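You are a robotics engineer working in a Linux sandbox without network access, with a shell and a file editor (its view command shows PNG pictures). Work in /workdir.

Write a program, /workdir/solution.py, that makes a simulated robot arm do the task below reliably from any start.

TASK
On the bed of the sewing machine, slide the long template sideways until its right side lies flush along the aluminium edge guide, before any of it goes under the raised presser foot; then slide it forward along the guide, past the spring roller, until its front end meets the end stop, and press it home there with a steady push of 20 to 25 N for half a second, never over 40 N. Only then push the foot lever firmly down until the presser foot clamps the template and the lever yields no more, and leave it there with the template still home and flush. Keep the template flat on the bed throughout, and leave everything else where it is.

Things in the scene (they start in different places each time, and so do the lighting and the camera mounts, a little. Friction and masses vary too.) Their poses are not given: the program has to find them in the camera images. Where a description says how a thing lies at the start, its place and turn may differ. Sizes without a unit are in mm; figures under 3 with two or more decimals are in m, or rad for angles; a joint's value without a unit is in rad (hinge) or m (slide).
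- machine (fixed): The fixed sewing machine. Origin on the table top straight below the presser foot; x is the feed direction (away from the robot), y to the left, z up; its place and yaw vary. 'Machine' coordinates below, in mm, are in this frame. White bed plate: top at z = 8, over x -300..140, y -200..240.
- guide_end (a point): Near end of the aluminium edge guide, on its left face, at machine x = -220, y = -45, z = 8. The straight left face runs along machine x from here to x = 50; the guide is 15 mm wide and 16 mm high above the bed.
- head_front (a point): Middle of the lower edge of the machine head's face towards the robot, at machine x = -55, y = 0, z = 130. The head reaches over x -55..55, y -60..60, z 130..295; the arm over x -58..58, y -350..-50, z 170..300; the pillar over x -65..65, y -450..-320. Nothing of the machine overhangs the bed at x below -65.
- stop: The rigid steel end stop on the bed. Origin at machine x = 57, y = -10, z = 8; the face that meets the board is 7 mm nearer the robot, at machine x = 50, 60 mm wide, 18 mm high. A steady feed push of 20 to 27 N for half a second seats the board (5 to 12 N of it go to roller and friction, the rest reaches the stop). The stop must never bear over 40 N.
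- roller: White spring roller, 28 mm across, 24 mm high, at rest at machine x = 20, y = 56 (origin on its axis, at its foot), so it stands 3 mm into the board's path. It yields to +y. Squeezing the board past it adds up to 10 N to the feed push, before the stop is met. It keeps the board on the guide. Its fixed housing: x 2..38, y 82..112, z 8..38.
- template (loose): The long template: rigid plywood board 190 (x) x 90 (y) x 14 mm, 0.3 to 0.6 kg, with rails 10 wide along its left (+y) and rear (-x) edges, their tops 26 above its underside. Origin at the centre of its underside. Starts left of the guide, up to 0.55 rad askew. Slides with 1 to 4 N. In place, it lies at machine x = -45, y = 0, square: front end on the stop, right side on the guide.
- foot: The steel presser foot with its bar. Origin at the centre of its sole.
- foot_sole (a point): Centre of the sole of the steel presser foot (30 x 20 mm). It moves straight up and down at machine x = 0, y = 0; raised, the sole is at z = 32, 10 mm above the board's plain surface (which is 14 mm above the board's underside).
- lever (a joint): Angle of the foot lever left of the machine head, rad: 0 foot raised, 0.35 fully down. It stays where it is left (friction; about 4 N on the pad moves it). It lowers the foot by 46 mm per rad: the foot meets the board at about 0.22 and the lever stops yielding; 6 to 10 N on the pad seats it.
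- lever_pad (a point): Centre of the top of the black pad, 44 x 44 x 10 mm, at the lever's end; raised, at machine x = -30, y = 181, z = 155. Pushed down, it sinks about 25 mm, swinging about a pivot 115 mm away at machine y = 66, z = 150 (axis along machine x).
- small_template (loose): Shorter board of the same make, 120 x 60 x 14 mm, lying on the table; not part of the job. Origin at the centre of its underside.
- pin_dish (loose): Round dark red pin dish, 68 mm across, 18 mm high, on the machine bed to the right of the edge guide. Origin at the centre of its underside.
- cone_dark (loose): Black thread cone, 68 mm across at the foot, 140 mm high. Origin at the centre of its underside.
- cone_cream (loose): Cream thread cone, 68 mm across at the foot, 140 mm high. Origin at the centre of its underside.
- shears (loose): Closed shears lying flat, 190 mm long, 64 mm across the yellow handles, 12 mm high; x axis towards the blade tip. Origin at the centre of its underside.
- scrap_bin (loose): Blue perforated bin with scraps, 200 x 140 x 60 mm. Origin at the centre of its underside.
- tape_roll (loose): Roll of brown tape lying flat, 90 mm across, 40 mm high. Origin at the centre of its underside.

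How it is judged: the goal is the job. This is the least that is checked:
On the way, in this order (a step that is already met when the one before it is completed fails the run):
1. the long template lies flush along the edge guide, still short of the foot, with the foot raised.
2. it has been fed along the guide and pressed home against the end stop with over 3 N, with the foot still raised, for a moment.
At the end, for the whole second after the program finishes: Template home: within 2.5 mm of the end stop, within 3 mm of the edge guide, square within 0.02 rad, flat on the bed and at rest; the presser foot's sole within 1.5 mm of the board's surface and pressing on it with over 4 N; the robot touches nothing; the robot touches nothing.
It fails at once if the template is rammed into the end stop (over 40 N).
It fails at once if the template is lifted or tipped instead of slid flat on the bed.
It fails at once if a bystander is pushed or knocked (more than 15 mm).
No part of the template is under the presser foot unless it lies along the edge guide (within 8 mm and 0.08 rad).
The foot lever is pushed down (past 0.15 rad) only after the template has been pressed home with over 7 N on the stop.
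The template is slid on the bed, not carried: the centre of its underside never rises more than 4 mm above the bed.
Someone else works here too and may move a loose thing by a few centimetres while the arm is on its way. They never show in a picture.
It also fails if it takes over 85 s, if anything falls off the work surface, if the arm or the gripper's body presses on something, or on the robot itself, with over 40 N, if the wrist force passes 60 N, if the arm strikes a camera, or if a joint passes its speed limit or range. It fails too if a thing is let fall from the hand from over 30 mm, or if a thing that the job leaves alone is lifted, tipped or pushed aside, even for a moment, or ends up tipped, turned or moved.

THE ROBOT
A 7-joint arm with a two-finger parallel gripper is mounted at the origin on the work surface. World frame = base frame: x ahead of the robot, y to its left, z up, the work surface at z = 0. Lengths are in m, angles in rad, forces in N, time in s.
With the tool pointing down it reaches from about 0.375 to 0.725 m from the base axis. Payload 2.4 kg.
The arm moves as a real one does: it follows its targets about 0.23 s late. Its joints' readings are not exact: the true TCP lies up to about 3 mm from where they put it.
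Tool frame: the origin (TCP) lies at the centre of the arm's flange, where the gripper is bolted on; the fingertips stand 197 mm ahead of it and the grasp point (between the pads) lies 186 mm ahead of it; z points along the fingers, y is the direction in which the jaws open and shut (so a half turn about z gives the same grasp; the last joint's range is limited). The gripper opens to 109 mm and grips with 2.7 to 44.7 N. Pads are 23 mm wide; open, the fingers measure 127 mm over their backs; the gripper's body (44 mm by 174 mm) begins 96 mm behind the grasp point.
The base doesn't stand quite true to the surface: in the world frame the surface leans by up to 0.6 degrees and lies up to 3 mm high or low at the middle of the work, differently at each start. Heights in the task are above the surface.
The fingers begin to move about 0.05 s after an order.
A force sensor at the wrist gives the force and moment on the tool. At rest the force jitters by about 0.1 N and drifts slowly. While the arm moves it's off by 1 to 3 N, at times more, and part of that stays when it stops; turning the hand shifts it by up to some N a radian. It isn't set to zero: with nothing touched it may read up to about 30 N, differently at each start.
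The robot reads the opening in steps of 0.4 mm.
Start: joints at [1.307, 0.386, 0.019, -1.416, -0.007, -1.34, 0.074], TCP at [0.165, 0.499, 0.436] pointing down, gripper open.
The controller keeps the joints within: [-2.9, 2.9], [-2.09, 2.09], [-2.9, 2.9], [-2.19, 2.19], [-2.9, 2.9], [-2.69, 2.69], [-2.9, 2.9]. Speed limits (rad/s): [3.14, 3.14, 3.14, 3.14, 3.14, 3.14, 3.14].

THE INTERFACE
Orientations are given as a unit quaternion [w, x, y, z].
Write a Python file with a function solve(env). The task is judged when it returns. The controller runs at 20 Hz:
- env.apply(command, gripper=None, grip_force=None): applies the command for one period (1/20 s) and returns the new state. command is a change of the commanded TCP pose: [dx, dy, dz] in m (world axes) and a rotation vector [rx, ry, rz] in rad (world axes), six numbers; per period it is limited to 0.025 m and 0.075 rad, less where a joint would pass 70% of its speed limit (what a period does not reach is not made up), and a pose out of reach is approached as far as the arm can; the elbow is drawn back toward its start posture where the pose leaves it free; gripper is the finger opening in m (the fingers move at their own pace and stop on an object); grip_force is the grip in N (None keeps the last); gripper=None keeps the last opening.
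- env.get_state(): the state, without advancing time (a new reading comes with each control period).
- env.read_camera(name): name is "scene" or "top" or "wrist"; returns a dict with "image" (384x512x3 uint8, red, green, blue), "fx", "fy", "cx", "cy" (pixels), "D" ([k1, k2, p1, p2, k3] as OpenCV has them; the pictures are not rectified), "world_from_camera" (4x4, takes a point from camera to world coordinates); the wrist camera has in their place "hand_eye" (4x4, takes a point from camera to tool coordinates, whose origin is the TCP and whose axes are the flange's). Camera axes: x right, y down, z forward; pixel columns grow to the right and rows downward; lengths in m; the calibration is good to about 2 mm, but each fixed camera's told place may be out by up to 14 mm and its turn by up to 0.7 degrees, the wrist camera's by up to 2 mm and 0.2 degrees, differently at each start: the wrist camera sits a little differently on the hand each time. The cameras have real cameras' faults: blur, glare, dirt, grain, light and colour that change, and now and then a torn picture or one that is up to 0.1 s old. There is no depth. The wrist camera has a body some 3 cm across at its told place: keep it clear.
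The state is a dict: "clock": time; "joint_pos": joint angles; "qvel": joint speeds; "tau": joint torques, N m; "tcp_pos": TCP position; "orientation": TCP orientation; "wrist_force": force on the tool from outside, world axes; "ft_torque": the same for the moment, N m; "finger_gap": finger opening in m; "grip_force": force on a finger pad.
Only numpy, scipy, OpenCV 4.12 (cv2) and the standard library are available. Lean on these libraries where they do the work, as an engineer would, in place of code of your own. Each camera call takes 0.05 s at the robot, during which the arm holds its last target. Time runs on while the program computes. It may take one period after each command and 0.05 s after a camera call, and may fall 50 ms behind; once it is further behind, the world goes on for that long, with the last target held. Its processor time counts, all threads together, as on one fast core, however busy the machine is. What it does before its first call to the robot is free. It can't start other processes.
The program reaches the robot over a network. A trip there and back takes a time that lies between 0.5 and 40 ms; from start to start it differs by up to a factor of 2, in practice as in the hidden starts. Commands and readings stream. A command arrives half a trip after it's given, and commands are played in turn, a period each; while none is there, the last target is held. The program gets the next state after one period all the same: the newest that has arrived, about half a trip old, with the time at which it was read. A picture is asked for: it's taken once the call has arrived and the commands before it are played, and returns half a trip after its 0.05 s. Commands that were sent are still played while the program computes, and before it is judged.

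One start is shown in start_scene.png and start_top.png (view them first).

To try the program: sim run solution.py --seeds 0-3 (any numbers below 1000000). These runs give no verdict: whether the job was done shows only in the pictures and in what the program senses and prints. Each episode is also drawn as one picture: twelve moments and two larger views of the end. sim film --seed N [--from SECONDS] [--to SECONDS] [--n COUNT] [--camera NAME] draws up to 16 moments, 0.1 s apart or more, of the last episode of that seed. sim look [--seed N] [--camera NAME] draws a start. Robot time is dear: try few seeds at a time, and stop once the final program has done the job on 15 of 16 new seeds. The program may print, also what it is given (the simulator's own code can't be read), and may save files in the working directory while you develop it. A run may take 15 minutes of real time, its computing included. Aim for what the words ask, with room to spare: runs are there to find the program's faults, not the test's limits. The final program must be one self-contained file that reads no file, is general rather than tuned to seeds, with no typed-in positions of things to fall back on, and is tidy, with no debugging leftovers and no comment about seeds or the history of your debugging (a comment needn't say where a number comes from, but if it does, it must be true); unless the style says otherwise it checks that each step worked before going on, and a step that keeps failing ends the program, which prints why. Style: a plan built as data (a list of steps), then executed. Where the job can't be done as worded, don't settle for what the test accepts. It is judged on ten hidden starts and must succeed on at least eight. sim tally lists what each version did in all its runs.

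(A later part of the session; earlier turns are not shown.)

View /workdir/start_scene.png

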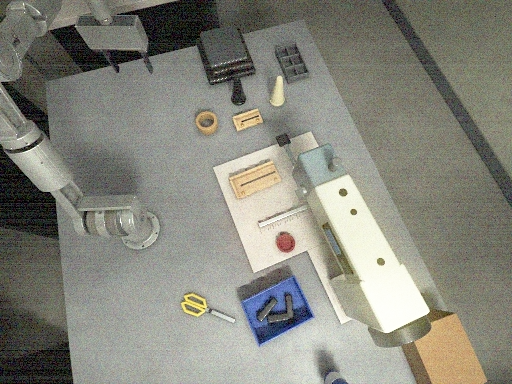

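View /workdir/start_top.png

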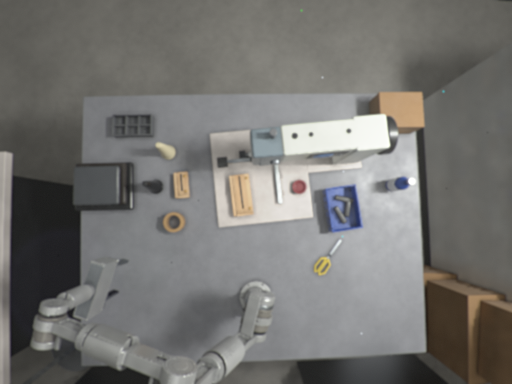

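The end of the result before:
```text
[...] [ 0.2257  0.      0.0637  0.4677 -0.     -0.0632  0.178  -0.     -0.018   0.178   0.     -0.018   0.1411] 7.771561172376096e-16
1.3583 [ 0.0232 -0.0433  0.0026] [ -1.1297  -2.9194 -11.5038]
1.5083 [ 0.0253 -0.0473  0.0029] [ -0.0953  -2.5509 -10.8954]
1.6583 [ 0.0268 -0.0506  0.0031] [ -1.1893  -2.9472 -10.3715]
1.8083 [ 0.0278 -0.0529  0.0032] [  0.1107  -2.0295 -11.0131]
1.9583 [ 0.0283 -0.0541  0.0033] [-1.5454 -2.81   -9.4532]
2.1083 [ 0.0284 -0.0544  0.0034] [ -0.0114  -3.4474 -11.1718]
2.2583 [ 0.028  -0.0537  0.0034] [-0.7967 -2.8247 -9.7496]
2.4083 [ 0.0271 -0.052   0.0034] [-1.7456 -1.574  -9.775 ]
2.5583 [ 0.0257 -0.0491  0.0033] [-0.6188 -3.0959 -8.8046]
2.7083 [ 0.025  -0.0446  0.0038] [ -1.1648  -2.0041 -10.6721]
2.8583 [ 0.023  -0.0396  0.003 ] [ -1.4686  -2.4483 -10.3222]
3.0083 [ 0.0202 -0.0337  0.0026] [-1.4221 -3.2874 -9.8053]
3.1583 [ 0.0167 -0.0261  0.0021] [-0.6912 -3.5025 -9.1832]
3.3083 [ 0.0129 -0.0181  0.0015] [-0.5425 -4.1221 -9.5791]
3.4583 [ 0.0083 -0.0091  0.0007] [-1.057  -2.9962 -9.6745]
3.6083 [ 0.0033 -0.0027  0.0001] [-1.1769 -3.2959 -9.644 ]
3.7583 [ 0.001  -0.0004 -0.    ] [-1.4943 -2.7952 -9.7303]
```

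```bash
cd /workdir; cat > dev/vis.py <<'E'
from dataclasses import dataclass
import cv2
import numpy as np
from scipy.ndimage import gaussian_filter1d, map_coordinates
from scipy.optimize import least_squares
from scipy.spatial.transform import Rotation
MM=1e-3
BED_Z=8*MM

def frame(x=0.0, y=0.0, z=0.0, yaw=0.0):
    T = np.eye(4)
    T[:3, :3] = Rotation.from_euler("z", yaw).as_matrix()
    T[:3, 3] = x, y, z
    return T
def transform(T, points):
    return np.asarray(points) @ T[:3, :3].T + T[:3, 3]
def yaw_of(T):
    return np.arctan2(T[1, 0], T[0, 0])
def tool_pose(state):
    T = np.eye(4)
    T[:3, :3] = Rotation.from_quat(state["orientation"], scalar_first=True).as_matrix()
    T[:3, 3] = state["tcp_pos"]
    return T
def corners(xs, ys, zs):
    return np.array([(x, y, z) for x in xs for y in ys for z in zs])

class View:
    def __init__(self, shots, state):
        shot = shots[-1]
        self.K = np.array([[shot["fx"], 0, shot["cx"]], [0, shot["fy"], shot["cy"]], [0, 0, 1]])
        image = np.median([s["image"] for s in shots], axis=0).astype(np.float32)
        maps = cv2.initUndistortRectifyMap(self.K, np.asarray(shot["D"]), None, self.K, image.shape[1::-1], cv2.CV_32FC1)
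        self.rgb=cv2.remap(image, *maps, cv2.INTER_LINEAR, borderMode=cv2.BORDER_REPLICATE)
        r,g,b = cv2.split(self.rgb + 8)
        self.channel = {"light": np.log(r+g+b), "wood": np.log(r / b)}
        valid = cv2.remap(np.ones(image.shape[:2], np.uint8), *maps, cv2.INTER_NEAREST)
        if "hand_eye" in shot:
            self.pose = tool_pose(state) @ shot["hand_eye"]
            half = state["finger_gap"] / 2
            parts = [corners((-24*MM, 24*MM), (-90*MM, 90*MM), (60*MM, 100*MM))]
            parts += [corners((-12*MM, 12*MM), (s*half, s*(half + 10*MM)), (90*MM, 198*MM)) for s in (1, -1)]
            for part in parts:
                cv2.fillConvexPoly(valid, cv2.convexHull(self.project(transform(tool_pose(state), part)).astype(np.int32)), 0)
        else:
            self.pose = np.asarray(shot["world_from_camera"])
        self.valid = cv2.erode(valid, np.ones((9, 9), np.uint8), borderValue=0).astype(np.float32)

    def project(self, points):
        p = transform(np.linalg.inv(self.pose), points) @ self.K.T
        return p[..., :2] / p[..., 2:]

    def plan(self, image, T, cell, size):
        """Resample onto the xy plane of frame T; rows run along y, columns along x."""
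        H = self.K @ (np.linalg.inv(self.pose) @ T)[:3, [0, 1, 3]] @ np.diag([cell, cell, 1])
        return cv2.warpPerspective(image, H, size, flags=cv2.INTER_LINEAR | cv2.WARP_INVERSE_MAP)

@dataclass
class Edge:
    """channel is higher on the left of a->b"""
    a: tuple
    b: tuple
    z: float
    channel: str
    foot: float = None
    def samples(self, spacing):
        a, b = np.array([*self.a, self.z]) * MM, np.array([*self.b, self.z]) * MM
        length = np.linalg.norm(b - a)
        n = max(1, int(length / spacing))
        t = (b - a) / length
        return a + np.outer((np.arange(n) + 0.5) / n, b - a), t, np.array([-t[1], t[0], 0])

def dark_box(x0, x1, y0, y1, z, inset=0):
    return [Edge((x0, y0+inset), (x0, y1-inset), z, "light"), Edge((x0+inset, y1), (x1-inset, y1), z, "light"),
            Edge((x1, y1-inset), (x1, y0+inset), z, "light"), Edge((x1-inset, y0), (x0+inset, y0), z, "light")]

BED = [Edge((-300, 235), (-300, -195), 8, "light"), Edge((-295, -200), (-90, -200), 8, "light"),
       Edge((-70, 240), (-295, 240), 8, "light")]
PAD = dark_box(-52, -8, 159, 203, 155, 4)
OUTLINE = [Edge((-83, -45), (90, -45), 14, "wood", 0), Edge((95, -41), (95, 31), 14, "wood", 0),
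           Edge((90, 45), (-90, 45), 26, "wood", 0), Edge((-95, 40), (-95, -40), 26, "wood", 0)]
SLOT = dark_box(-62, 86, -4, 4, 14, 2)

def search(view, edges, base, xs, ys, yaws, cell):
    """Best placement of the model in the xy plane of frame base."""
    samples = [(e, *e.samples(5 * cell)) for e in edges]
    pad = int(max(np.linalg.norm(s[1][:, :2], axis=1).max() for s in samples) / cell) + 2
    nx, ny = int((xs[1] - xs[0]) / cell) + 1, int((ys[1] - ys[0]) / cell) + 1
    size = (nx + 2 * pad, ny + 2 * pad)
    fields = {}
    for z, channel in {(e.z, e.channel) for e in edges}:
        T = base @ frame(xs[0] - pad * cell, ys[0] - pad * cell, z * MM)
        plan = cv2.GaussianBlur(view.plan(view.channel[channel], T, cell, size), None, 1.0)
        gx, gy = cv2.Sobel(plan, -1, 1, 0, scale=1 / 8), cv2.Sobel(plan, -1, 0, 1, scale=1 / 8)
        weight = view.plan(view.valid, T, cell, size) / (np.hypot(gx, gy) + 0.02)
        fields[z, channel] = gx * weight, gy * weight
    best = (-np.inf, None)
    for yaw in yaws:
        R = frame(yaw=yaw)[:2, :3]
        score = np.zeros((ny, nx), np.float32)
        for e, points, _, normal in samples:
            (gx, gy), n = fields[e.z, e.channel], R @ normal
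            along = cv2.addWeighted(gx, n[0], gy, n[1], 0)
            for i, j in np.rint(points @ R.T / cell).astype(int) + pad:
                score += along[j:j + ny, i:i + nx]
        _, top, _, (i, j) = cv2.minMaxLoc(score)
        if top > best[0]:
            best = top, base @ frame(xs[0] + i * cell, ys[0] + j * cell, 0, yaw)
    return best[1], best[0] / sum(len(s[1]) for s in samples)

def match(view, edges, T, reach):
    """model points, the pixels where their edges are seen, normals."""
    offsets = np.arange(-reach - 3, reach + 3.1, 0.5)
    eye = transform(np.linalg.inv(T), view.pose[:3, 3])
    found = []
    for e in edges:
        points, tangent, normal = e.samples(5 * MM)
        if e.foot is not None and (eye - points[0]) @ normal < 0:
            points[:, 2] = e.foot * MM
        pixel = view.project(transform(T, points))
        t = view.project(transform(T, points + tangent * MM)) - pixel
        t /= np.linalg.norm(t, axis=1, keepdims=True)
        n = t[:, ::-1] * (1, -1)
        grid = (pixel[:, None, None] + offsets[:, None, None] * n[:, None, None] + np.array([-1.5, 0, 1.5])[:, None] * t[:, None, None])
        at = [grid[..., 1], grid[..., 0]]
        visible = map_coordinates(view.valid, at, order=0).min(axis=(1, 2)) > 0
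        slope = gaussian_filter1d(map_coordinates(view.channel[e.channel], at, order=1).mean(axis=2), 2, order=1, axis=1)[:, 5:-5]
        k = slope[:, 1:-1].argmax(axis=1) + 1
        lo, mid, hi = (slope[np.arange(len(k)), k + d] for d in (-1, 0, 1))
        shift = offsets[k + 5] + 0.25 * (hi - lo) / np.maximum(2 * mid - lo - hi, 1e-6)
        good = (mid > 0.006) & (mid >= lo) & (mid >= hi)
        found.append(np.c_[points, pixel + shift[:, None] * n, n, good][visible])
    return np.vstack(found)

def refine(views, edges, T, sigma):
    """sigma: prior on (x,y,z,rx,ry,rz)"""
    def placed(p):
        D = np.eye(4)
        D[:3, :3], D[:3, 3] = Rotation.from_rotvec(p[3:] * sigma[3:]).as_matrix(), p[:3] * sigma[:3]
        return T @ D
    def errors(p, matches):
        P=placed(p)
        return np.concatenate([((v.project(transform(P, m[:, :3])) - m[:, 3:5]) * m[:, 5:7]).sum(axis=1) for v, m in zip(views, matches)])
    p = np.zeros(6)
    for reach in (6, 3, 2):
        seen = [match(v, edges, placed(p), reach) for v in views]
        matches = [m[m[:, 7] > 0] for m in seen]
        p = least_squares(lambda q: np.r_[errors(q, matches), q], p, loss="soft_l1", f_scale=0.5, xtol=1e-4).x
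    e=errors(p, matches)
    return placed(p), (np.abs(e) < 1.0).sum(), sum(map(len, seen)), matches, e
E
cat > dev/t1.py <<'E'
import sys;sys.path.insert(0,'dev')
from vis import *
import pickle,glob,time
np.set_printoptions(precision=1,suppress=True,linewidth=150)
def d(T): return np.r_[T[:3,3]*1e3,Rotation.from_matrix(T[:3,:3]).as_rotvec()*1e3]
rows=[];pl=[]
for f in sorted(glob.glob('data/p1_*')):
    log,sh=pickle.load(open(f,'rb'))
    print(f)
    for c in ('scene','top'):
        s=[x for x in sh[:4] if x[0]==c]; v=View([x[1] for x in s],s[-1][2]);t=time.time()
        M,sc=search(v,BED+PAD,np.eye(4),(.4,.95),(-.4,.4),np.arange(-.6,.61,.025),.005)
        print(c,d(M),sc,time.time()-t)
    w=[x for x in sh if x[0]=='wrist'];V=[View([w[i][1],w[i+1][1]],w[i][2]) for i in (0,2,4)]
    t=time.time();M,sc=search(V[0],BED+PAD,M,(-.05,.05),(-.05,.05),np.arange(-.06,.061,.01),.002);print('w',d(M),sc,time.time()-t)
    M=frame(*M[:2,3],0,yaw_of(M))
    sg=np.array([.02,.02,.004,.006,.006,.05])
    for v in V:
        t=time.time();T,n,N,m,e=refine([v],BED+PAD,M,sg);print('  M',d(T),n,N,e.std(),time.time()-t)
    M,n,N,mm,e=refine(V,BED+PAD,M,sg);print(' all',d(M),n,N)
    row=[]
    for v,m0 in zip(V,mm):
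        t=time.time();B,sc=search(v,OUTLINE+SLOT,M@frame(z=BED_Z),(-.27,0),(-.02,.22),np.arange(-.8,.81,.04),.0025)
        B,n,N,m,e=refine([v],OUTLINE,B,np.array([.02,.02,1e-4,1e-4,1e-4,.1]));print('  B',d(np.linalg.inv(M)@B),sc,n,N,e.std(),time.time()-t)
        im=np.clip(v.rgb[...,::-1]*(.6+.4*v.valid[...,None])*150/np.median(v.rgb),0,255).astype(np.uint8).copy()
        for q in np.r_[m[0],m0]: cv2.circle(im,tuple(np.rint(q[3:5]).astype(int)),1,(0,255,0),-1)
        row.append(im)
        pl.append(v.plan(v.rgb[...,::-1]*120/np.median(v.rgb),B@frame(-.11,-.06,.014),.0005,(440,240)))
    rows.append(np.hstack(row))
cv2.imwrite('m.png',np.vstack(rows))
cv2.imwrite('z.png',np.vstack([np.hstack(pl[i:i+3]) for i in range(0,12,3)]))
for p in pl:
    g=p.sum(2);a=np.gradient(g[114:126].mean(0));b=np.gradient(g[:,200:340].mean(1))
    print((np.argmin(a[70:130])+70)/2-110,(np.argmax(a[370:404])+370)/2-110,(np.argmin(b[100:140])+100)/2-60,(np.argmax(b[100:140])+100)/2-60)
E
python3 dev/t1.py
```

View /workdir/m.png

View /workdir/z.png

```text
data/p1_1799223737306.pkl
scene [ 635. -100.    0.    0.    0.    0.] 0.8709533279006546 0.024098634719848633
top [ 650. -115.    0.    0.    0.  -25.] 0.8580927977690825 0.02241969108581543
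w [ 640.  -114.8    0.     0.     0.    -5. ] 0.5740573922383416 0.013494253158569336
  M [ 636.1 -115.7   -4.3   12.6   -0.6  -16.6] 72 72 0.2111009718626175 0.019603252410888672
  M [ 633.4 -116.6   -0.7    8.1   -0.1  -16.8] 50 51 0.22728691904513548 0.014856576919555664
  M [ 637.1 -113.5   -6.6   15.1   -0.9  -18.3] 84 84 0.09494523545370717 0.01648879051208496
 all [ 637.2 -115.7   -2.8   12.6  -13.1  -17.7] 163 207
  B [-141.9  107.6    8.     0.    -0.     5. ] 0.6679357097994897 54 71 0.9385056418850788 0.03151726722717285
  B [-142.7  107.9    8.    -0.    -0.    -4.1] 0.7202704029698526 58 77 0.4354279113051055 0.03319096565246582
  B [-141.8  110.8    8.8   -0.    -0.     0.4] 0.8390006403769216 80 100 0.3946789235518465 0.034110069274902344
data/p1_1799223737624.pkl
scene [665.  75.   0.   0.   0. -50.] 0.7993011990109006 0.02330803871154785
top [680.  75.   0.   0.   0. -50.] 0.8223975929054054 0.022775888442993164
w [670.1  77.5   0.    0.    0.  -30. ] 0.6789379316506926 0.01286458969116211
  M [669.7  76.    7.2   9.1 -12.3 -32.4] 164 171 0.23996583994090434 0.019827604293823242
  M [667.8  73.2   0.1   2.4  -6.  -31.7] 101 101 0.08350360768132059 0.01731586456298828
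  M [671.4  77.5  -0.   -0.   -0.  -30.9] 48 48 0.051392308034147266 0.012013435363769531
 all [670.5  77.8   8.1  -2.8  -9.6 -27.9] 267 321
  B [-148.3   98.7    8.1   -0.    -0.  -185.6] 0.7576197347333354 59 100 0.5280483573989505 0.03279590606689453
  B [-149.2   97.8    8.1    0.    -0.  -184.5] 0.7997768155990108 87 100 0.44803802845306623 0.03472542762756348
  B [-146.9  101.6    8.    -0.    -0.  -184.2] 0.42466957338394656 35 46 0.9206278614020047 0.03248000144958496
data/p1_1799223737673.pkl
scene [680. -40.   0.   0.   0. 100.] 0.8648163563496357 0.0233614444732666
top [665. -20.   0.   0.   0. 100.] 0.855851817775417 0.022701263427734375
w [674.6 -35.1   0.    0.    0.  110. ] 0.7947690511487194 0.01349782943725586
  M [673.8 -34.9   1.3   3.5  -3.6 108.9] 167 178 0.4751706798448574 0.0176084041595459
  M [673.6 -35.    0.    0.6   0.8 107.6] 77 77 0.04391405824549037 0.014358997344970703
  M [676.3 -33.4  -4.2   0.5   1.1 108.1] 73 74 0.07758520428281807 0.015488386154174805
 all [673.6 -34.9   0.2   0.6  -0.3 108.7] 273 327
  B [-155.1  105.2    8.    -0.    -0.  -106.9] 0.7739513766381049 56 86 0.6448184641042811 0.032393693923950195
  B [-155.6  104.     8.2   -0.    -0.  -104.2] 0.7979236725837954 69 87 0.43718685580523914 0.03198409080505371
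  B [-152.5  103.4    8.3   -0.    -0.  -103.7] 0.8539581298828125 78 100 0.44529288986829063 0.032759904861450195
data/p1_1799223738373.pkl
scene [640.   0.   0.   0.   0.  50.] 0.7926846581536371 0.022900104522705078
top [640. -15.   0.   0.   0.  25.] 0.7861166773615657 0.023143529891967773
w [641.7  -5.    0.    0.    0.   15. ] 0.6420625509675016 0.013246536254882812
  M [638.7  -5.3   1.4  11.3  -9.1  19. ] 106 113 0.3608576600873091 0.017853975296020508
  M [641.3  -7.1   2.4  19.2 -13.1  18.3] 74 88 0.21892392421217477 0.021082162857055664
  M [643.3  -4.9  -0.    0.   -0.   21.5] 42 42 0.07554690603796498 0.012779712677001953
 all [641.9  -3.7   3.   -5.8 -19.9  19.6] 224 263
  B [-164.7  102.8    8.    -0.     0.  -378.1] 0.8303721027989541 57 100 0.4227368500002233 0.029512405395507812
  B [-164.6  102.5    8.2   -0.     0.  -378.2] 0.8496481987737841 52 100 0.5337148991169285 0.03262209892272949
  B [-163.   102.6    8.    -0.     0.  -377.3] 0.8253349796418221 73 86 0.41174603481506267 0.03618574142456055
-72.5 87.0 -1.5 6.0
-64.0 88.0 -2.0 5.5
-62.0 88.5 -2.5 5.0
-65.0 84.5 -3.0 4.5
-64.0 85.5 -3.0 4.5
-64.0 85.5 -5.0 2.5
-64.0 86.0 -4.5 3.5
-63.5 86.0 -3.5 4.0
-63.0 86.5 -3.5 4.0
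-63.0 87.0 -2.5 5.0
-63.0 87.5 -2.5 5.0
-62.5 87.5 -2.5 5.0
[ WARN:0@1.798] global loadsave.cpp:1063 imwrite_ Unsupported depth image for selected encoder is fallbacked to CV_8U.
```

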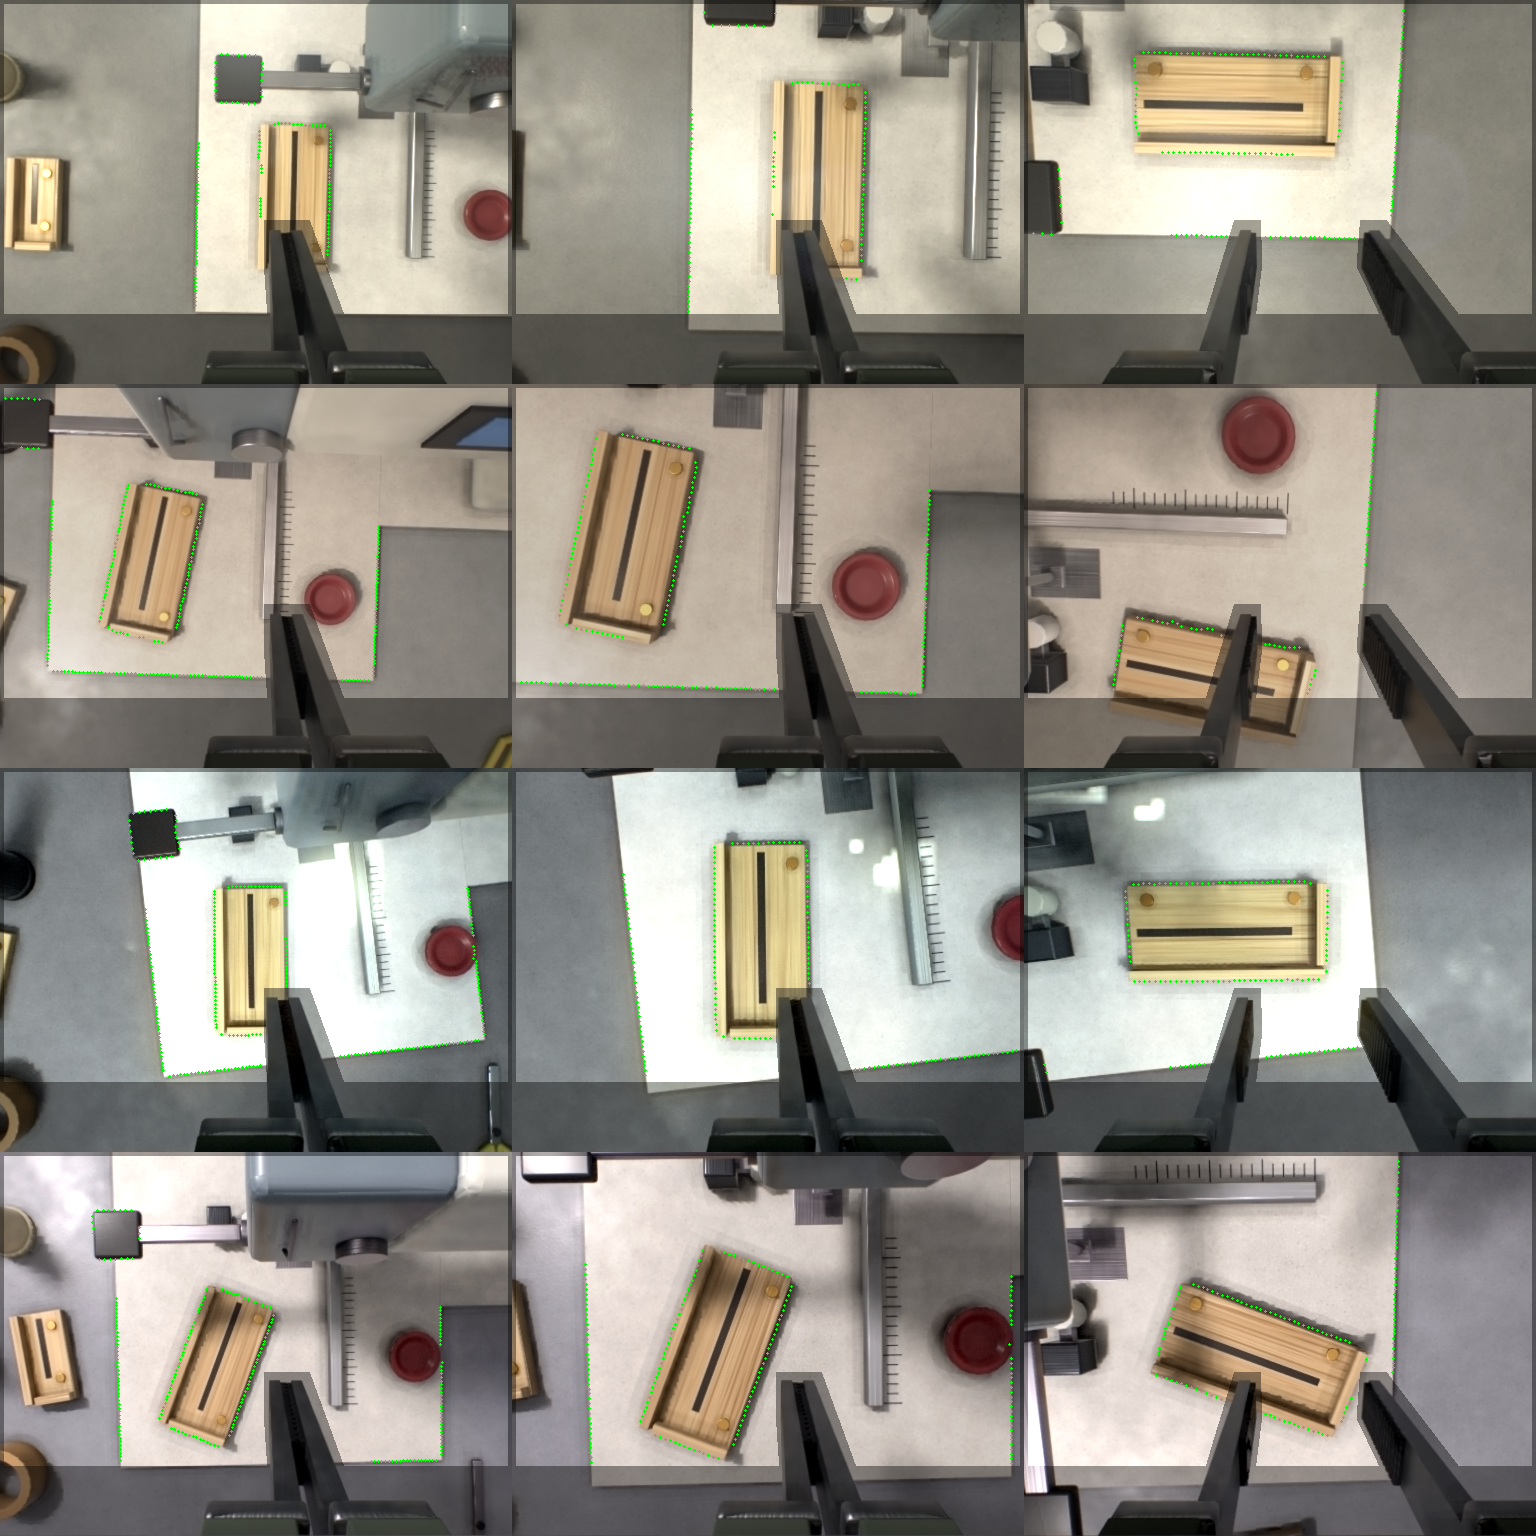

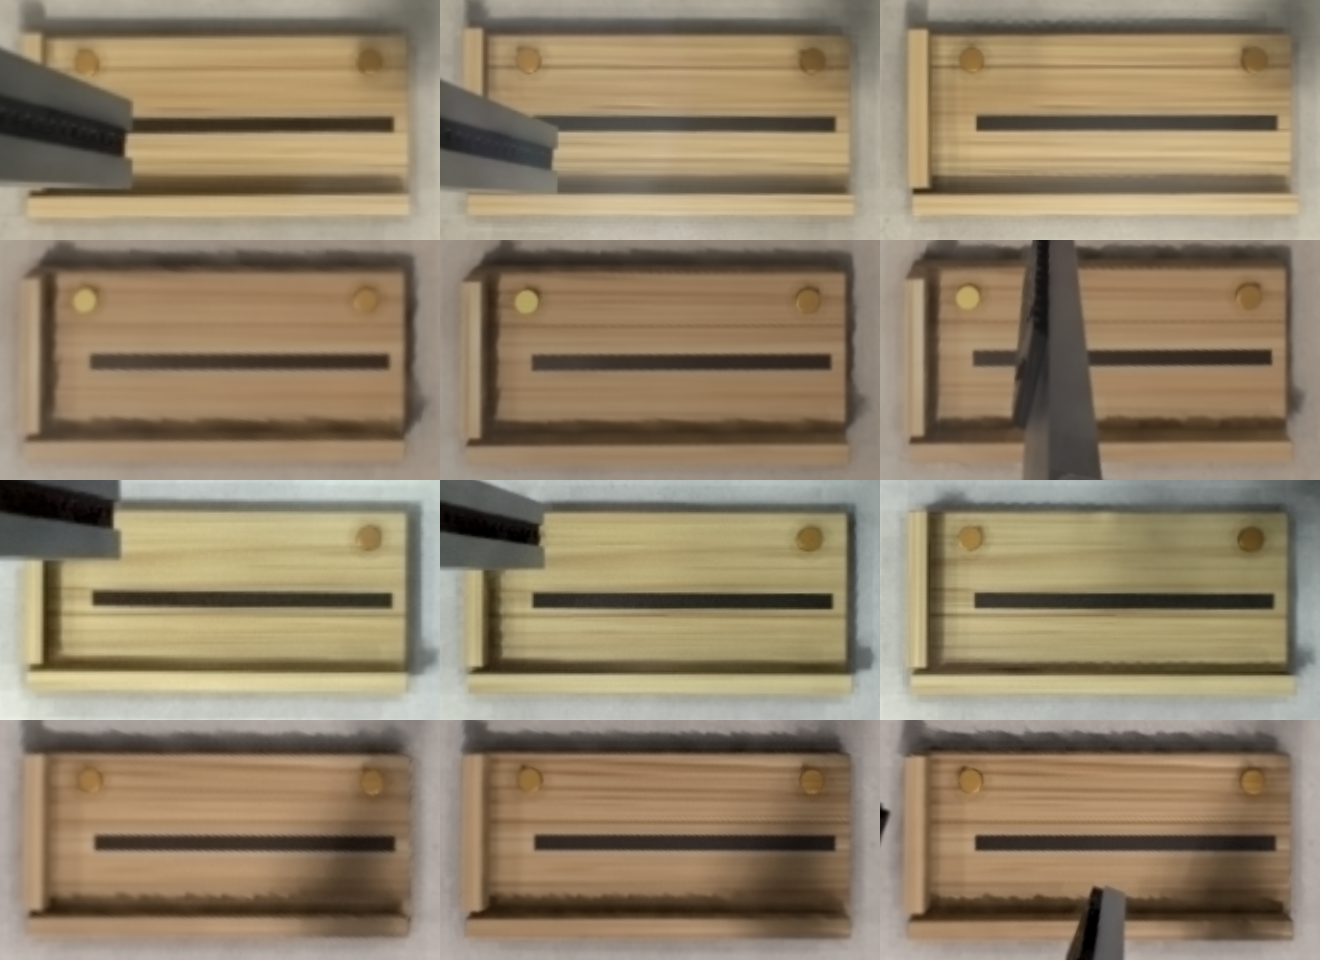

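```bash
cd /workdir; cat > solution.py <<'E'
"""Slide the long template to the edge guide, feed it home and clamp it with the presser foot.

The fixed cameras place the machine roughly; the wrist camera then measures machine and template
by fitting edge models. Every contact is found by force. The job itself is PLAN, at the end.
"""
from dataclasses import dataclass

import cv2
import numpy as np
from scipy.ndimage import gaussian_filter1d, map_coordinates
from scipy.optimize import least_squares
from scipy.spatial.transform import Rotation

MM = 1e-3
PERIOD = 0.05

# Robot.
TIP = 197 * MM                  # flange to fingertips
PAD_HALF_WIDTH = 11.5 * MM
TIP_TO_WRIST = 338 * MM         # fingertips to the wrist's pitch joint
MIN_WRIST_RADIUS = 385 * MM     # the elbow's range keeps the wrist this far out at bed height
LAG = 0.23
STIFFNESS = 15 / MM             # N/m at the fingertips
BUMP_FORCE = 20.0

# Machine frame.
BED_Z = 8 * MM
HOME_X = -45 * MM               # template centre when home
STAGING_X = -138 * MM           # template centre when first flush, well short of the foot
LEVER_PAD = np.array([-30, 181, 155]) * MM

# Template frame.
HALF_LENGTH = 95 * MM
BOARD_TOP = 14 * MM
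RAIL_TOP = 26 * MM
RAIL_WIDTH = 10 * MM
GRIP_POINT = np.array([-40, 40]) * MM   # far enough back to keep the camera off the machine head

# Forces, N.
GUIDE_FORCE = 9.0
HOME_FORCE, HOME_BAND = 22.5, (20.0, 25.0)
LEVER_FORCE = 9.5


class StepFailed(Exception):
    """A step did not achieve what it is there for."""


def require(condition, reason):
    if not condition:
        raise StepFailed(reason)


# ------------------------------------------------------------------------------------ geometry

def pose(rotation, position):
    T = np.eye(4)
    T[:3, :3], T[:3, 3] = rotation.as_matrix(), position
    return T


def frame(x=0.0, y=0.0, z=0.0, yaw=0.0):
    return pose(Rotation.from_euler("z", yaw), (x, y, z))


def hand(x, y, z, lean=0.0):
    """Fingertip pose, fingers down and camera towards +x; lean sets the flange back along -x."""
    return pose(Rotation.from_euler("xy", (np.pi, -lean)), (x, y, z))


def rotation_of(T):
    return Rotation.from_matrix(T[:3, :3])


def yaw_of(T):
    return np.arctan2(T[1, 0], T[0, 0])


def shifted(T, offset):
    return frame(*offset) @ T


def transform(T, points):
    return np.asarray(points) @ T[:3, :3].T + T[:3, 3]


def flange_pose(state):
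    return pose(Rotation.from_quat(state["orientation"], scalar_first=True), state["tcp_pos"])


def box_corners(xs, ys, zs):
    return np.array([(x, y, z) for x in xs for y in ys for z in zs])


# -------------------------------------------------------------------------------------- vision

@dataclass(frozen=True)
class Edge:
    """A level model edge (mm); `channel` is higher on the left of the line from start to end.

    If `foot` is given, a side face hangs down to that height on the low side. Where the camera
    sees that face, its lower edge is the outline.
    """
    start: tuple
    end: tuple
    z: float
    channel: str = "light"
    foot: float = None

    def samples(self, spacing):
        """Points along the edge, its direction and its normal towards the high side."""
        a, b = np.array([*self.start, self.z]) * MM, np.array([*self.end, self.z]) * MM
        length = np.linalg.norm(b - a)
        count = max(1, int(length / spacing))
        tangent = (b - a) / length
        points = a + np.outer((np.arange(count) + 0.5) / count, b - a)
        return points, tangent, np.array([-tangent[1], tangent[0], 0])


def dark_rectangle(x0, x1, y0, y1, z, inset):
    return [Edge((x0, y0 + inset), (x0, y1 - inset), z), Edge((x0 + inset, y1), (x1 - inset, y1), z),
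            Edge((x1, y1 - inset), (x1, y0 + inset), z), Edge((x1 - inset, y0), (x0 + inset, y0), z)]


BED_EDGES = [Edge((-300, 235), (-300, -195), 8), Edge((-295, -200), (-90, -200), 8),
             Edge((-70, 240), (-295, 240), 8)]
PAD_EDGES = dark_rectangle(-52, -8, 159, 203, 155, inset=4)
OUTLINE_EDGES = [Edge((-83, -45), (90, -45), 14, "wood", 0), Edge((95, -41), (95, 31), 14, "wood", 0),
                 Edge((90, 45), (-90, 45), 26, "wood", 0), Edge((-95, 40), (-95, -40), 26, "wood", 0)]
SLOT_EDGES = dark_rectangle(-62, 88, -4, 4, 14, inset=2)    # the template's dark slot, as seen in pictures


class View:
    """An undistorted picture (the median of several) with its camera pose and a validity mask."""

    def __init__(self, shots, state):
        shot = shots[-1]
        image = np.median([s["image"] for s in shots], axis=0).astype(np.float32)
        self.K = np.array([[shot["fx"], 0, shot["cx"]], [0, shot["fy"], shot["cy"]], [0, 0, 1]])
        maps = cv2.initUndistortRectifyMap(self.K, np.asarray(shot["D"]), None, self.K,
                                           image.shape[1::-1], cv2.CV_32FC1)
        red, green, blue = cv2.split(cv2.remap(image + 8, *maps, cv2.INTER_LINEAR,
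                                               borderMode=cv2.BORDER_REPLICATE))
        self.channels = {"light": red + green + blue, "wood": red / blue}
        valid = cv2.remap(np.ones(image.shape[:2], np.uint8), *maps, cv2.INTER_NEAREST)
        if "hand_eye" in shot:
            self.pose = flange_pose(state) @ shot["hand_eye"]
            self._mask_gripper(valid, state)
        else:
            self.pose = np.asarray(shot["world_from_camera"])
        self.valid = cv2.erode(valid, np.ones((9, 9), np.uint8), borderValue=0).astype(np.float32)

    def _mask_gripper(self, valid, state):
        half = state["finger_gap"] / MM / 2
        parts = [box_corners((-15, 15), (-half - 45, half + 45), (80, 100))]
        parts += [box_corners((-12, 12), (side * half, side * (half + 10)), (90, 198)) for side in (1, -1)]
        for part in parts:
            pixels = self.project(transform(flange_pose(state), part * MM))
            cv2.fillConvexPoly(valid, cv2.convexHull(pixels.astype(np.int32)), 0)

    def project(self, points):
        p = transform(np.linalg.inv(self.pose), points) @ self.K.T
        return p[..., :2] / p[..., 2:]

    def rectify(self, image, plane, cell, size):
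        """Resample an image on the xy plane of a frame: columns along x, rows along y."""
        H = self.K @ (np.linalg.inv(self.pose) @ plane)[:3, [0, 1, 3]] @ np.diag([cell, cell, 1])
        return cv2.warpPerspective(image, H, size, flags=cv2.INTER_LINEAR | cv2.WARP_INVERSE_MAP,
                                   borderValue=1)


def search(view, edges, base, xs, ys, yaws, cell):
    """Try a model at every place and yaw in the xy plane of `base`; return the best pose and score."""
    samples = [(edge, *edge.samples(5 * cell)) for edge in edges]
    margin = int(max(np.linalg.norm(s[1][:, :2], axis=1).max() for s in samples) / cell) + 2
    nx, ny = int((xs[1] - xs[0]) / cell) + 1, int((ys[1] - ys[0]) / cell) + 1
    size = (nx + 2 * margin, ny + 2 * margin)
    gradients = {}
    for z, channel in {(edge.z, edge.channel) for edge in edges}:
        plane = base @ frame(xs[0] - margin * cell, ys[0] - margin * cell, z * MM)
        image = cv2.GaussianBlur(np.log(view.rectify(view.channels[channel], plane, cell, size)), None, 1.0)
        gx, gy = cv2.Sobel(image, -1, 1, 0, scale=1 / 8), cv2.Sobel(image, -1, 0, 1, scale=1 / 8)
        weight = (1 - view.rectify(1 - view.valid, plane, cell, size)) / (np.hypot(gx, gy) + 0.02)
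        gradients[z, channel] = gx * weight, gy * weight
    best_score, best_pose = -np.inf, None
    for yaw in yaws:
        turn = frame(yaw=yaw)[:2, :3]
        score = np.zeros((ny, nx), np.float32)
        for edge, points, _, normal in samples:
            (gx, gy), n = gradients[edge.z, edge.channel], turn @ normal
            rise = cv2.addWeighted(gx, n[0], gy, n[1], 0)
            for i, j in np.rint(points @ turn.T / cell).astype(int) + margin:
                score += rise[j:j + ny, i:i + nx]
        _, top, _, (i, j) = cv2.minMaxLoc(score)
        if top > best_score:
            best_score, best_pose = top, base @ frame(xs[0] + i * cell, ys[0] + j * cell, 0, yaw)
    return best_pose, best_score / sum(len(s[1]) for s in samples)


def match(view, edges, T, reach):
    """Find each edge within `reach` pixels of its projection: model points, pixels, pixel normals."""
    offsets = np.arange(-reach - 3, reach + 3.1, 0.5)
    eye = transform(np.linalg.inv(T), view.pose[:3, 3])
    rows = []
    for edge in edges:
        points, tangent, normal = edge.samples(5 * MM)
        if edge.foot is not None and (eye - points[0]) @ normal < 0:
            points[:, 2] = edge.foot * MM
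        pixels = view.project(transform(T, points))
        along = view.project(transform(T, points + tangent * MM)) - pixels
        along /= np.linalg.norm(along, axis=1, keepdims=True)
        across = along[:, ::-1] * (1, -1)
        grid = (pixels[:, None, None] + offsets[:, None, None] * across[:, None, None]
                + np.array([[-1.5], [0], [1.5]]) * along[:, None, None])
        at = [grid[..., 1], grid[..., 0]]
        visible = map_coordinates(view.valid, at, order=0).min(axis=(1, 2)) > 0
        profile = map_coordinates(view.channels[edge.channel], at, order=1, mode="nearest").mean(axis=2)
        profile /= profile.mean(axis=1, keepdims=True)
        slope = gaussian_filter1d(profile, 2, order=1, axis=1)
        peak = slope[:, 6:-6].argmax(axis=1) + 6
        low, top, high = (slope[np.arange(len(peak)), peak + d] for d in (-1, 0, 1))
        shift = offsets[peak] + 0.25 * (high - low) / np.maximum(2 * top - low - high, 1e-6)
        found = visible & (top > 0.006) & (top >= low) & (top >= high)
        rows.append(np.c_[points, pixels + shift[:, None] * across, across][found])
    return np.split(np.vstack(rows), [3, 5], axis=1)


def refine(view, edges, T, spread, reaches):
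    """Fit a pose to the edges; `spread` is its prior (x, y, z, rx, ry, rz). Also counts the inliers."""
    def placed(p):
        return T @ pose(Rotation.from_rotvec((p * spread)[3:]), (p * spread)[:3])

    def errors(p, points, pixels, normals):
        return ((view.project(transform(placed(p), points)) - pixels) * normals).sum(axis=1)

    p = np.zeros(6)
    for reach in reaches:
        matches = match(view, edges, placed(p), reach)
        p = least_squares(lambda q: np.r_[errors(q, *matches), q], p, loss="soft_l1", f_scale=0.5).x
    return placed(p), int((np.abs(errors(p, *matches)) < 1.0).sum())


def measure_machine(view, rough):
    near, score = search(view, BED_EDGES, rough, (-0.05, 0.05), (-0.05, 0.05),
                         np.arange(-0.07, 0.071, 0.01), 2 * MM)
    fitted, inliers = refine(view, BED_EDGES, near, (0.02, 0.02, 0.004, 0.003, 0.003, 0.05), (6, 3, 2))
    require(score > 0.25 and inliers > 70, f"bed edges unclear (score {score:.2f}, {inliers} points)")
    return fitted


def measure_template(view, machine):
    """The template's pose in the machine frame."""
    planar = (0.01, 0.01, 1e-5, 1e-5, 1e-5, 0.1)
    T, score = search(view, OUTLINE_EDGES + SLOT_EDGES, machine @ frame(z=BED_Z), (-0.27, -0.02),
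                      (-0.02, 0.22), np.arange(-0.88, 0.89, 0.04), 2.5 * MM)
    T, _ = refine(view, OUTLINE_EDGES + SLOT_EDGES, T, planar, (6, 3))
    T, inliers = refine(view, SLOT_EDGES, T, planar, (3, 2))
    require(score > 0.3 and inliers > 20, f"template not seen (score {score:.2f}, {inliers} points)")
    return np.linalg.inv(machine) @ T


# -------------------------------------------------------------------------------------- motion

class Arm:
    """Fingertip-frame motions, with force guards, on top of the incremental interface."""

    def __init__(self, env):
        self.env = env
        self.state = env.get_state()
        self.target = self.tip
        self.zero = np.array(self.state["wrist_force"])

    @property
    def tip(self):
        return flange_pose(self.state) @ frame(z=TIP)

    @property
    def force(self):
        return self.state["wrist_force"] - self.zero

    def push(self, direction):
        """The force with which the fingers push along a direction."""
        return -self.force @ direction

    def command(self, target, **gripper):
        old, new = self.target @ frame(z=-TIP), target @ frame(z=-TIP)
        turn = (rotation_of(new) * rotation_of(old).inv()).as_rotvec()
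        self.state = self.env.apply(np.r_[new[:3, 3] - old[:3, 3], turn], **gripper)
        self.target = target

    def nudge(self, offset):
        self.command(shifted(self.target, offset))

    def wait(self, seconds):
        for _ in range(round(seconds / PERIOD)):
            self.command(self.target)

    def jaws(self, opening, force, seconds=0.0):
        self.command(self.target, gripper=opening, grip_force=force)
        self.wait(seconds)

    def tare(self):
        """Zero the force; call at rest and clear of everything."""
        readings = []
        for _ in range(5):
            self.command(self.target)
            readings.append(self.state["wrist_force"])
        self.zero = np.mean(readings, axis=0)

    def glide(self, goal, speed, limit=BUMP_FORCE, settle=0.45):
        """A smooth straight move at a mean speed, stopped if the force exceeds the limit."""
        start = self.target
        shift = goal[:3, 3] - start[:3, 3]
        turn = (rotation_of(goal) * rotation_of(start).inv()).as_rotvec()
        seconds = max(np.linalg.norm(shift) / speed, np.linalg.norm(turn) / min(8 * speed, 0.7), 0.3)
        phases = np.linspace(0, 1, int(seconds / PERIOD) + 1)[1:]
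        for phase in np.r_[phases, np.ones(round(settle / PERIOD))]:
            u = phase * phase * (3 - 2 * phase)
            self.command(pose(Rotation.from_rotvec(u * turn) * rotation_of(start), start[:3, 3] + u * shift))
            load = np.linalg.norm(self.force)
            if load > limit:
                self.command(shifted(self.target, self.tip[:3, 3] - self.target[:3, 3]))
                raise StepFailed(f"met {load:.0f} N on the way")

    def travel(self, goal, speed=0.2):
        """A move through free space that ends at rest, on the goal, with the force zeroed."""
        self.glide(goal, speed)
        self.tare()
        self.target = self.tip
        miss = np.linalg.norm(self.tip[:3, 3] - goal[:3, 3])
        require(miss < 8 * MM, f"ended {miss / MM:.0f} mm from the goal")

    def touch(self, direction, speed, force, distance):
        """Advance until the push reaches a force, then take back the command's lead."""
        for _ in range(int((distance / speed + LAG) / PERIOD)):
            self.nudge(direction * speed * PERIOD)
            if self.push(direction) > force:
                self.nudge(-direction * speed * LAG)
                return
        raise StepFailed(f"no contact within {distance / MM:.0f} mm")

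    def press(self, direction, force, seconds, distance, top_speed):
        """Regulate the push until it has stood still on `force` for a time; return its readings."""
        start, steady = self.tip[:3, 3], []
        deadline = self.state["clock"] + distance / top_speed + seconds + 6.0
        while len(steady) < seconds / PERIOD:
            speed = np.clip(2.0 * (force - self.push(direction)) / STIFFNESS, -top_speed, top_speed)
            self.nudge(direction * speed * PERIOD)
            push = self.push(direction)
            steady = steady + [push] if abs(push - force) < 1.0 else []
            require((self.tip[:3, 3] - start) @ direction < distance, f"still yields after {distance / MM:.0f} mm")
            require(self.state["clock"] < deadline, f"push does not settle at {force} N")
        return np.array(steady)

    def look(self, camera):
        shots = [self.env.read_camera(camera) for _ in range(3)]
        self.state = self.env.get_state()
        return View(shots, self.state)


# ----------------------------------------------------------------------------------------- job

UP = np.array([0.0, 0.0, 1.0])


class Job:
    """The actions of the plan, and what they have found out so far."""

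    def __init__(self, env):
        self.arm = Arm(env)
        self.machine = None         # machine frame in the world, levelled
        self.template = None        # template in the machine frame
        self.way_out = None         # the move that frees the fingers from their present contact

    def axis(self, index):
        return self.machine[:3, index]

    def tip_on_machine(self):
        return transform(np.linalg.inv(self.machine), self.arm.tip[:3, 3])

    def reachable_lean(self, x, y, wanted):
        """The wanted lean, or less where the wrist would come too near the base."""
        radius = np.hypot(*transform(self.machine, (x, y, 0))[:2])
        return min(wanted, np.arcsin((radius - MIN_WRIST_RADIUS) / TIP_TO_WRIST))

    def find_machine(self):
        found = [search(self.arm.look(camera), BED_EDGES + PAD_EDGES, np.eye(4), (0.4, 0.95), (-0.4, 0.4),
                        np.arange(-0.7, 0.71, 0.025), 5 * MM) for camera in ("top", "scene")]
        self.machine, score = max(found, key=lambda result: result[1])
        require(score > 0.45, f"machine not seen (score {score:.2f})")

    def survey(self):
        """From above the bed, measure machine and template in the same picture."""
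        self.arm.jaws(0.0, 30.0)
        self.arm.travel(self.machine @ hand(-0.255, 0.0, 0.24, lean=0.28))
        view = self.arm.look("wrist")
        fitted = measure_machine(view, self.machine)
        self.template = measure_template(view, fitted)
        centre = np.array([STAGING_X, 0.0, BED_Z])
        self.machine = frame(*transform(fitted, centre), yaw_of(fitted)) @ frame(*-centre)
        print(f"  template at x {self.template[0, 3] / MM:.1f} mm, y {self.template[1, 3] / MM:.1f} mm, "
              f"yaw {yaw_of(self.template):.3f} rad")

    def grip_pose(self, height):
        return self.machine @ self.template @ hand(*GRIP_POINT, height)

    def hover_over_rail(self):
        """Line up above the left rail, following the template if it has been moved."""
        self.arm.jaws(36 * MM, 30.0)
        for _ in range(3):
            self.arm.travel(self.grip_pose(RAIL_TOP + 35 * MM))
            self.template = measure_template(self.arm.look("wrist"), self.machine)
            if np.linalg.norm((self.grip_pose(0) - self.arm.tip)[:2, 3]) < 8 * MM:
                return
        raise StepFailed("the template keeps moving")

    def grip_rail(self):
        """Straddle the rail, feel for the board with the inner finger and grip just above it."""
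        arm = self.arm
        self.way_out = np.zeros(3)
        arm.travel(self.grip_pose(RAIL_TOP + 8 * MM), 0.06)
        arm.touch(-UP, 8 * MM, 3.0, 30 * MM)
        arm.wait(0.3)
        error = self.tip_on_machine()[2] - BED_Z - BOARD_TOP
        require(abs(error) < 7 * MM, f"touched {error / MM:.0f} mm off the board's surface")
        self.machine = shifted(self.machine, error * UP)
        arm.glide(shifted(arm.target, 2.5 * MM * UP), 0.02)
        arm.tare()
        arm.jaws(0.0, 30.0, 0.8)
        gap = arm.state["finger_gap"]
        require(abs(gap - RAIL_WIDTH) < 2.5 * MM, f"jaws closed to {gap / MM:.1f} mm, not on the rail")
        self.template = measure_template(arm.look("wrist"), self.machine)

    def slide_to_guide(self):
        """Turn the template square while sliding it up to the guide, then seat it with a soft grip."""
        arm = self.arm
        held = transform(np.linalg.inv(self.template), self.tip_on_machine())
        arm.glide(self.machine @ hand(STAGING_X + held[0], GRIP_POINT[1] + 7 * MM, BED_Z + held[2]), 0.04, 30.0)
        arm.jaws(0.0, 10.0)
        arm.touch(-self.axis(1), 4 * MM, GUIDE_FORCE - 2, 16 * MM)
        arm.press(-self.axis(1), GUIDE_FORCE, 0.3, 6 * MM, 3 * MM)
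        arm.glide(shifted(arm.target, self.axis(1) * 0.5 * GUIDE_FORCE / STIFFNESS), 0.02, 30.0, 0.1)

    def withdraw(self):
        """Let go, back out of any contact and rise."""
        arm = self.arm
        if self.way_out is None:
            return
        if arm.state["finger_gap"] > 3 * MM:
            arm.jaws(36 * MM, 30.0, 0.5)
        arm.glide(shifted(arm.target, self.way_out), 0.03, np.inf, 0.1)
        arm.glide(shifted(arm.target, 60 * MM * UP), 0.12, np.inf, 0.0)
        self.way_out = None

    def check_flush(self):
        y, yaw = self.template[1, 3], yaw_of(self.template)
        require(abs(y) < 2.5 * MM and abs(yaw) < 0.018, f"not flush: {y / MM:.1f} mm, {yaw:.3f} rad")

    def pusher_pose(self, centre_x, height=0.0):
        """Closed fingers low on the rear edge, left of its middle so that the front hugs the guide."""
        x, y = centre_x - HALF_LENGTH - PAD_HALF_WIDTH, 6 * MM
        return self.machine @ hand(x, y, BED_Z + 6 * MM + height, self.reachable_lean(x, y, 0.2))

    def feed(self):
        """Push the template along the guide and past the roller, to just short of the stop."""
        arm, behind = self.arm, self.template[0, 3] - 14 * MM
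        arm.travel(self.pusher_pose(behind, 45 * MM))
        self.way_out = -10 * MM * self.axis(0)
        arm.glide(self.pusher_pose(behind), 0.04, 8.0)
        arm.glide(self.pusher_pose(max(behind, HOME_X - 50 * MM)), 0.03, settle=0.0)
        arm.glide(self.pusher_pose(max(behind, HOME_X - 9 * MM)), 0.02, 25.0, 0.3)

    def press_home(self):
        """Zero the force clear of the board, press home, and check the zero again afterwards."""
        arm, forward = self.arm, self.axis(0)
        arm.glide(shifted(arm.target, -3 * MM * forward), 0.01)
        arm.tare()
        pushes = arm.press(forward, HOME_FORCE, 0.8, 28 * MM, 4 * MM)
        short = HOME_X - HALF_LENGTH - PAD_HALF_WIDTH - self.tip_on_machine()[0]
        zero = arm.zero
        arm.glide(shifted(arm.target, -5 * MM * forward), 0.008, np.inf)
        arm.tare()
        drift = (arm.zero - zero) @ forward
        print(f"  pressed home with {pushes.min():.1f} to {pushes.max():.1f} N, zero drift {drift:.1f} N, {short / MM:.1f}")
        require(abs(short) < 8 * MM, f"stopped {short / MM:.0f} mm short of home")
        require(HOME_BAND[0] < pushes.mean() + drift < HOME_BAND[1], "the force zero drifted during the push")

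    def check_home(self):
        self.check_flush()
        short = HOME_X - self.template[0, 3]
        require(abs(short) < 3 * MM, f"not home: {short / MM:.1f} mm short")

    def press_lever(self):
        """Push the pad down until the lever yields no more."""
        arm = self.arm
        arm.travel(self.machine @ hand(*(LEVER_PAD + (-0.06, 0, 0.06))))
        arm.travel(self.machine @ hand(*(LEVER_PAD + 8 * MM * UP)), 0.1)
        self.way_out = 30 * MM * UP
        arm.glide(self.machine @ hand(*(LEVER_PAD - 15 * MM * UP)), 0.012, settle=0.0)
        arm.touch(-UP, 4 * MM, LEVER_FORCE - 2, 22 * MM)
        pushes = arm.press(-UP, LEVER_FORCE, 1.0, 10 * MM, 3 * MM)
        sunk = LEVER_PAD[2] - self.tip_on_machine()[2]
        print(f"  lever pad sank {sunk / MM:.1f} mm under {pushes.mean():.1f} N")
        require(19 * MM < sunk < 33 * MM, f"the lever stopped after {sunk / MM:.0f} mm")


@dataclass(frozen=True)
class Step:
    """Actions run in order; if one fails, the hand withdraws and the step starts over."""
    name: str
    actions: tuple
    retry_with: tuple = ()
    attempts: int = 3


PLAN = [
    Step("find the machine", (Job.find_machine,)),
    Step("find the template", (Job.survey,)),
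    Step("slide it flush along the guide",
         (Job.hover_over_rail, Job.grip_rail, Job.slide_to_guide, Job.withdraw, Job.survey, Job.check_flush),
         retry_with=(Job.survey,)),
    Step("feed it and press it home",
         (Job.feed, Job.press_home, Job.withdraw, Job.survey, Job.check_home),
         retry_with=(Job.survey, Job.check_flush)),
    Step("clamp it", (Job.press_lever, Job.withdraw), attempts=2),
    Step("confirm that it is still home", (Job.survey, Job.check_home), attempts=2),
]


def run_step(job, step):
    for attempt in range(step.attempts):
        print(f"{job.arm.state['clock']:5.1f} s  {step.name}")
        try:
            for action in (step.retry_with if attempt else ()) + step.actions:
                action(job)
            return True
        except StepFailed as reason:
            print(f"  failed: {reason}")
            job.withdraw()
    return False


def solve(env):
    cv2.setNumThreads(1)
    job = Job(env)
    for step in PLAN:
        if not run_step(job, step):
            print(f"Stopped: could not {step.name}.")
            return
    print("Done.")
E
cat > dev/logger.py <<'E'

import pickle as _pk, time as _tm, sys as _sys
_solve=solve
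class _Env:
    def __init__(s,e): s.e=e; s.log=[]; s.shots=[]; s.job=None
    def who(s):
        f=_sys._getframe(2); names=[]
        while f:
            names.append(f.f_code.co_name)
            if isinstance(f.f_locals.get('self'),Job): s.job=f.f_locals['self']; break
            f=f.f_back
        return names[::-1]
    def apply(s,c,**k):
        st=s.e.apply(c,**k); w=s.who(); j=s.job
        s.log.append(dict(st,who=w,target=j.arm.target,zero=j.arm.zero,machine=j.machine,tip=flange_pose(st)@frame(z=TIP))); return st
    def get_state(s): return s.e.get_state()
    def read_camera(s,n):
        r=s.e.read_camera(n); w=s.who(); s.shots.append((n,r,dict(s.e.get_state()),w,s.job.machine)); return r
def solve(env):
    e=_Env(env)
    try: _solve(e)
    finally:
        n='/workdir/data/r_%d.pkl'%(_tm.time()*1000); print(n)
        _pk.dump((e.log,e.shots),open(n,'wb'))
E
cat > dev/run.sh <<'E'
cd /workdir; cat solution.py dev/logger.py > dev/logged.py; sim run dev/logged.py --seeds $1
E
cat > dev/t2.py <<'E'
import sys;sys.path.insert(0,'.')
from solution import *
import pickle,glob,time
np.set_printoptions(precision=1,suppress=True,linewidth=150)
def d(T): return np.r_[T[:3,3]*1e3,Rotation.from_matrix(T[:3,:3]).as_rotvec()*1e3]
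for f in sorted(glob.glob('data/p1_*')):
    log,sh=pickle.load(open(f,'rb'))
    s=[x for x in sh[:4] if x[0]=='top']; v=View([x[1] for x in s],s[-1][2])
    M,sc=search(v,BED_EDGES+PAD_EDGES,np.eye(4),(.4,.95),(-.4,.4),np.arange(-.6,.61,.025),.005);print(d(M),sc)
    w=[x for x in sh if x[0]=='wrist'];V=[View([w[i][1],w[i+1][1]],w[i][2]) for i in (0,2,4)]
    M=measure_machine(V[0],M);print(d(M))
    for v in V: print('  ',d(measure_template(v,M)))
E
python3 dev/t2.py; python3 -c "import matplotlib"
```

```text
[ 650. -115.    0.    0.    0.  -25.] 0.8577690124511719
[ 637.9 -115.7    0.     0.5    0.2  -13.6]
   [-144.1  110.8    8.    -0.    -0.    -6. ]
   [-144.3  110.4    8.    -0.    -0.    -6.6]
   [-142.2  112.6    8.    -0.     0.    -5.6]
[680.  75.   0.   0.   0. -50.] 0.8220661266430004
[670.4  77.2   5.9   0.6  -1.4 -30.4]
   [-151.7  100.4    8.    -0.    -0.  -180.4]
   [-151.5   99.7    8.    -0.     0.  -181.1]
   [-149.   101.3    8.    -0.     0.  -180.9]
[665. -20.   0.   0.   0. 100.] 0.8556572682148701
[674.1 -34.4   0.4   0.1   1.  109.6]
   [-157.7  104.4    8.    -0.    -0.   -99.7]
   [-157.9  104.     8.    -0.    -0.  -101.1]
   [-154.1  103.4    8.    -0.     0.  -100.4]
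[640. -15.   0.   0.   0.  25.] 0.786258027360246
[641.1  -3.8   0.8   1.5  -8.2  21.6]
   [-164.   104.8    8.    -0.    -0.  -375.8]
   [-164.   104.3    8.    -0.    -0.  -376.5]
   [-162.   104.4    8.    -0.     0.  -376.1]
Traceback (most recent call last):
  File "<string>", line 1, in <module>
    import matplotlib
ModuleNotFoundError: No module named 'matplotlib'
```

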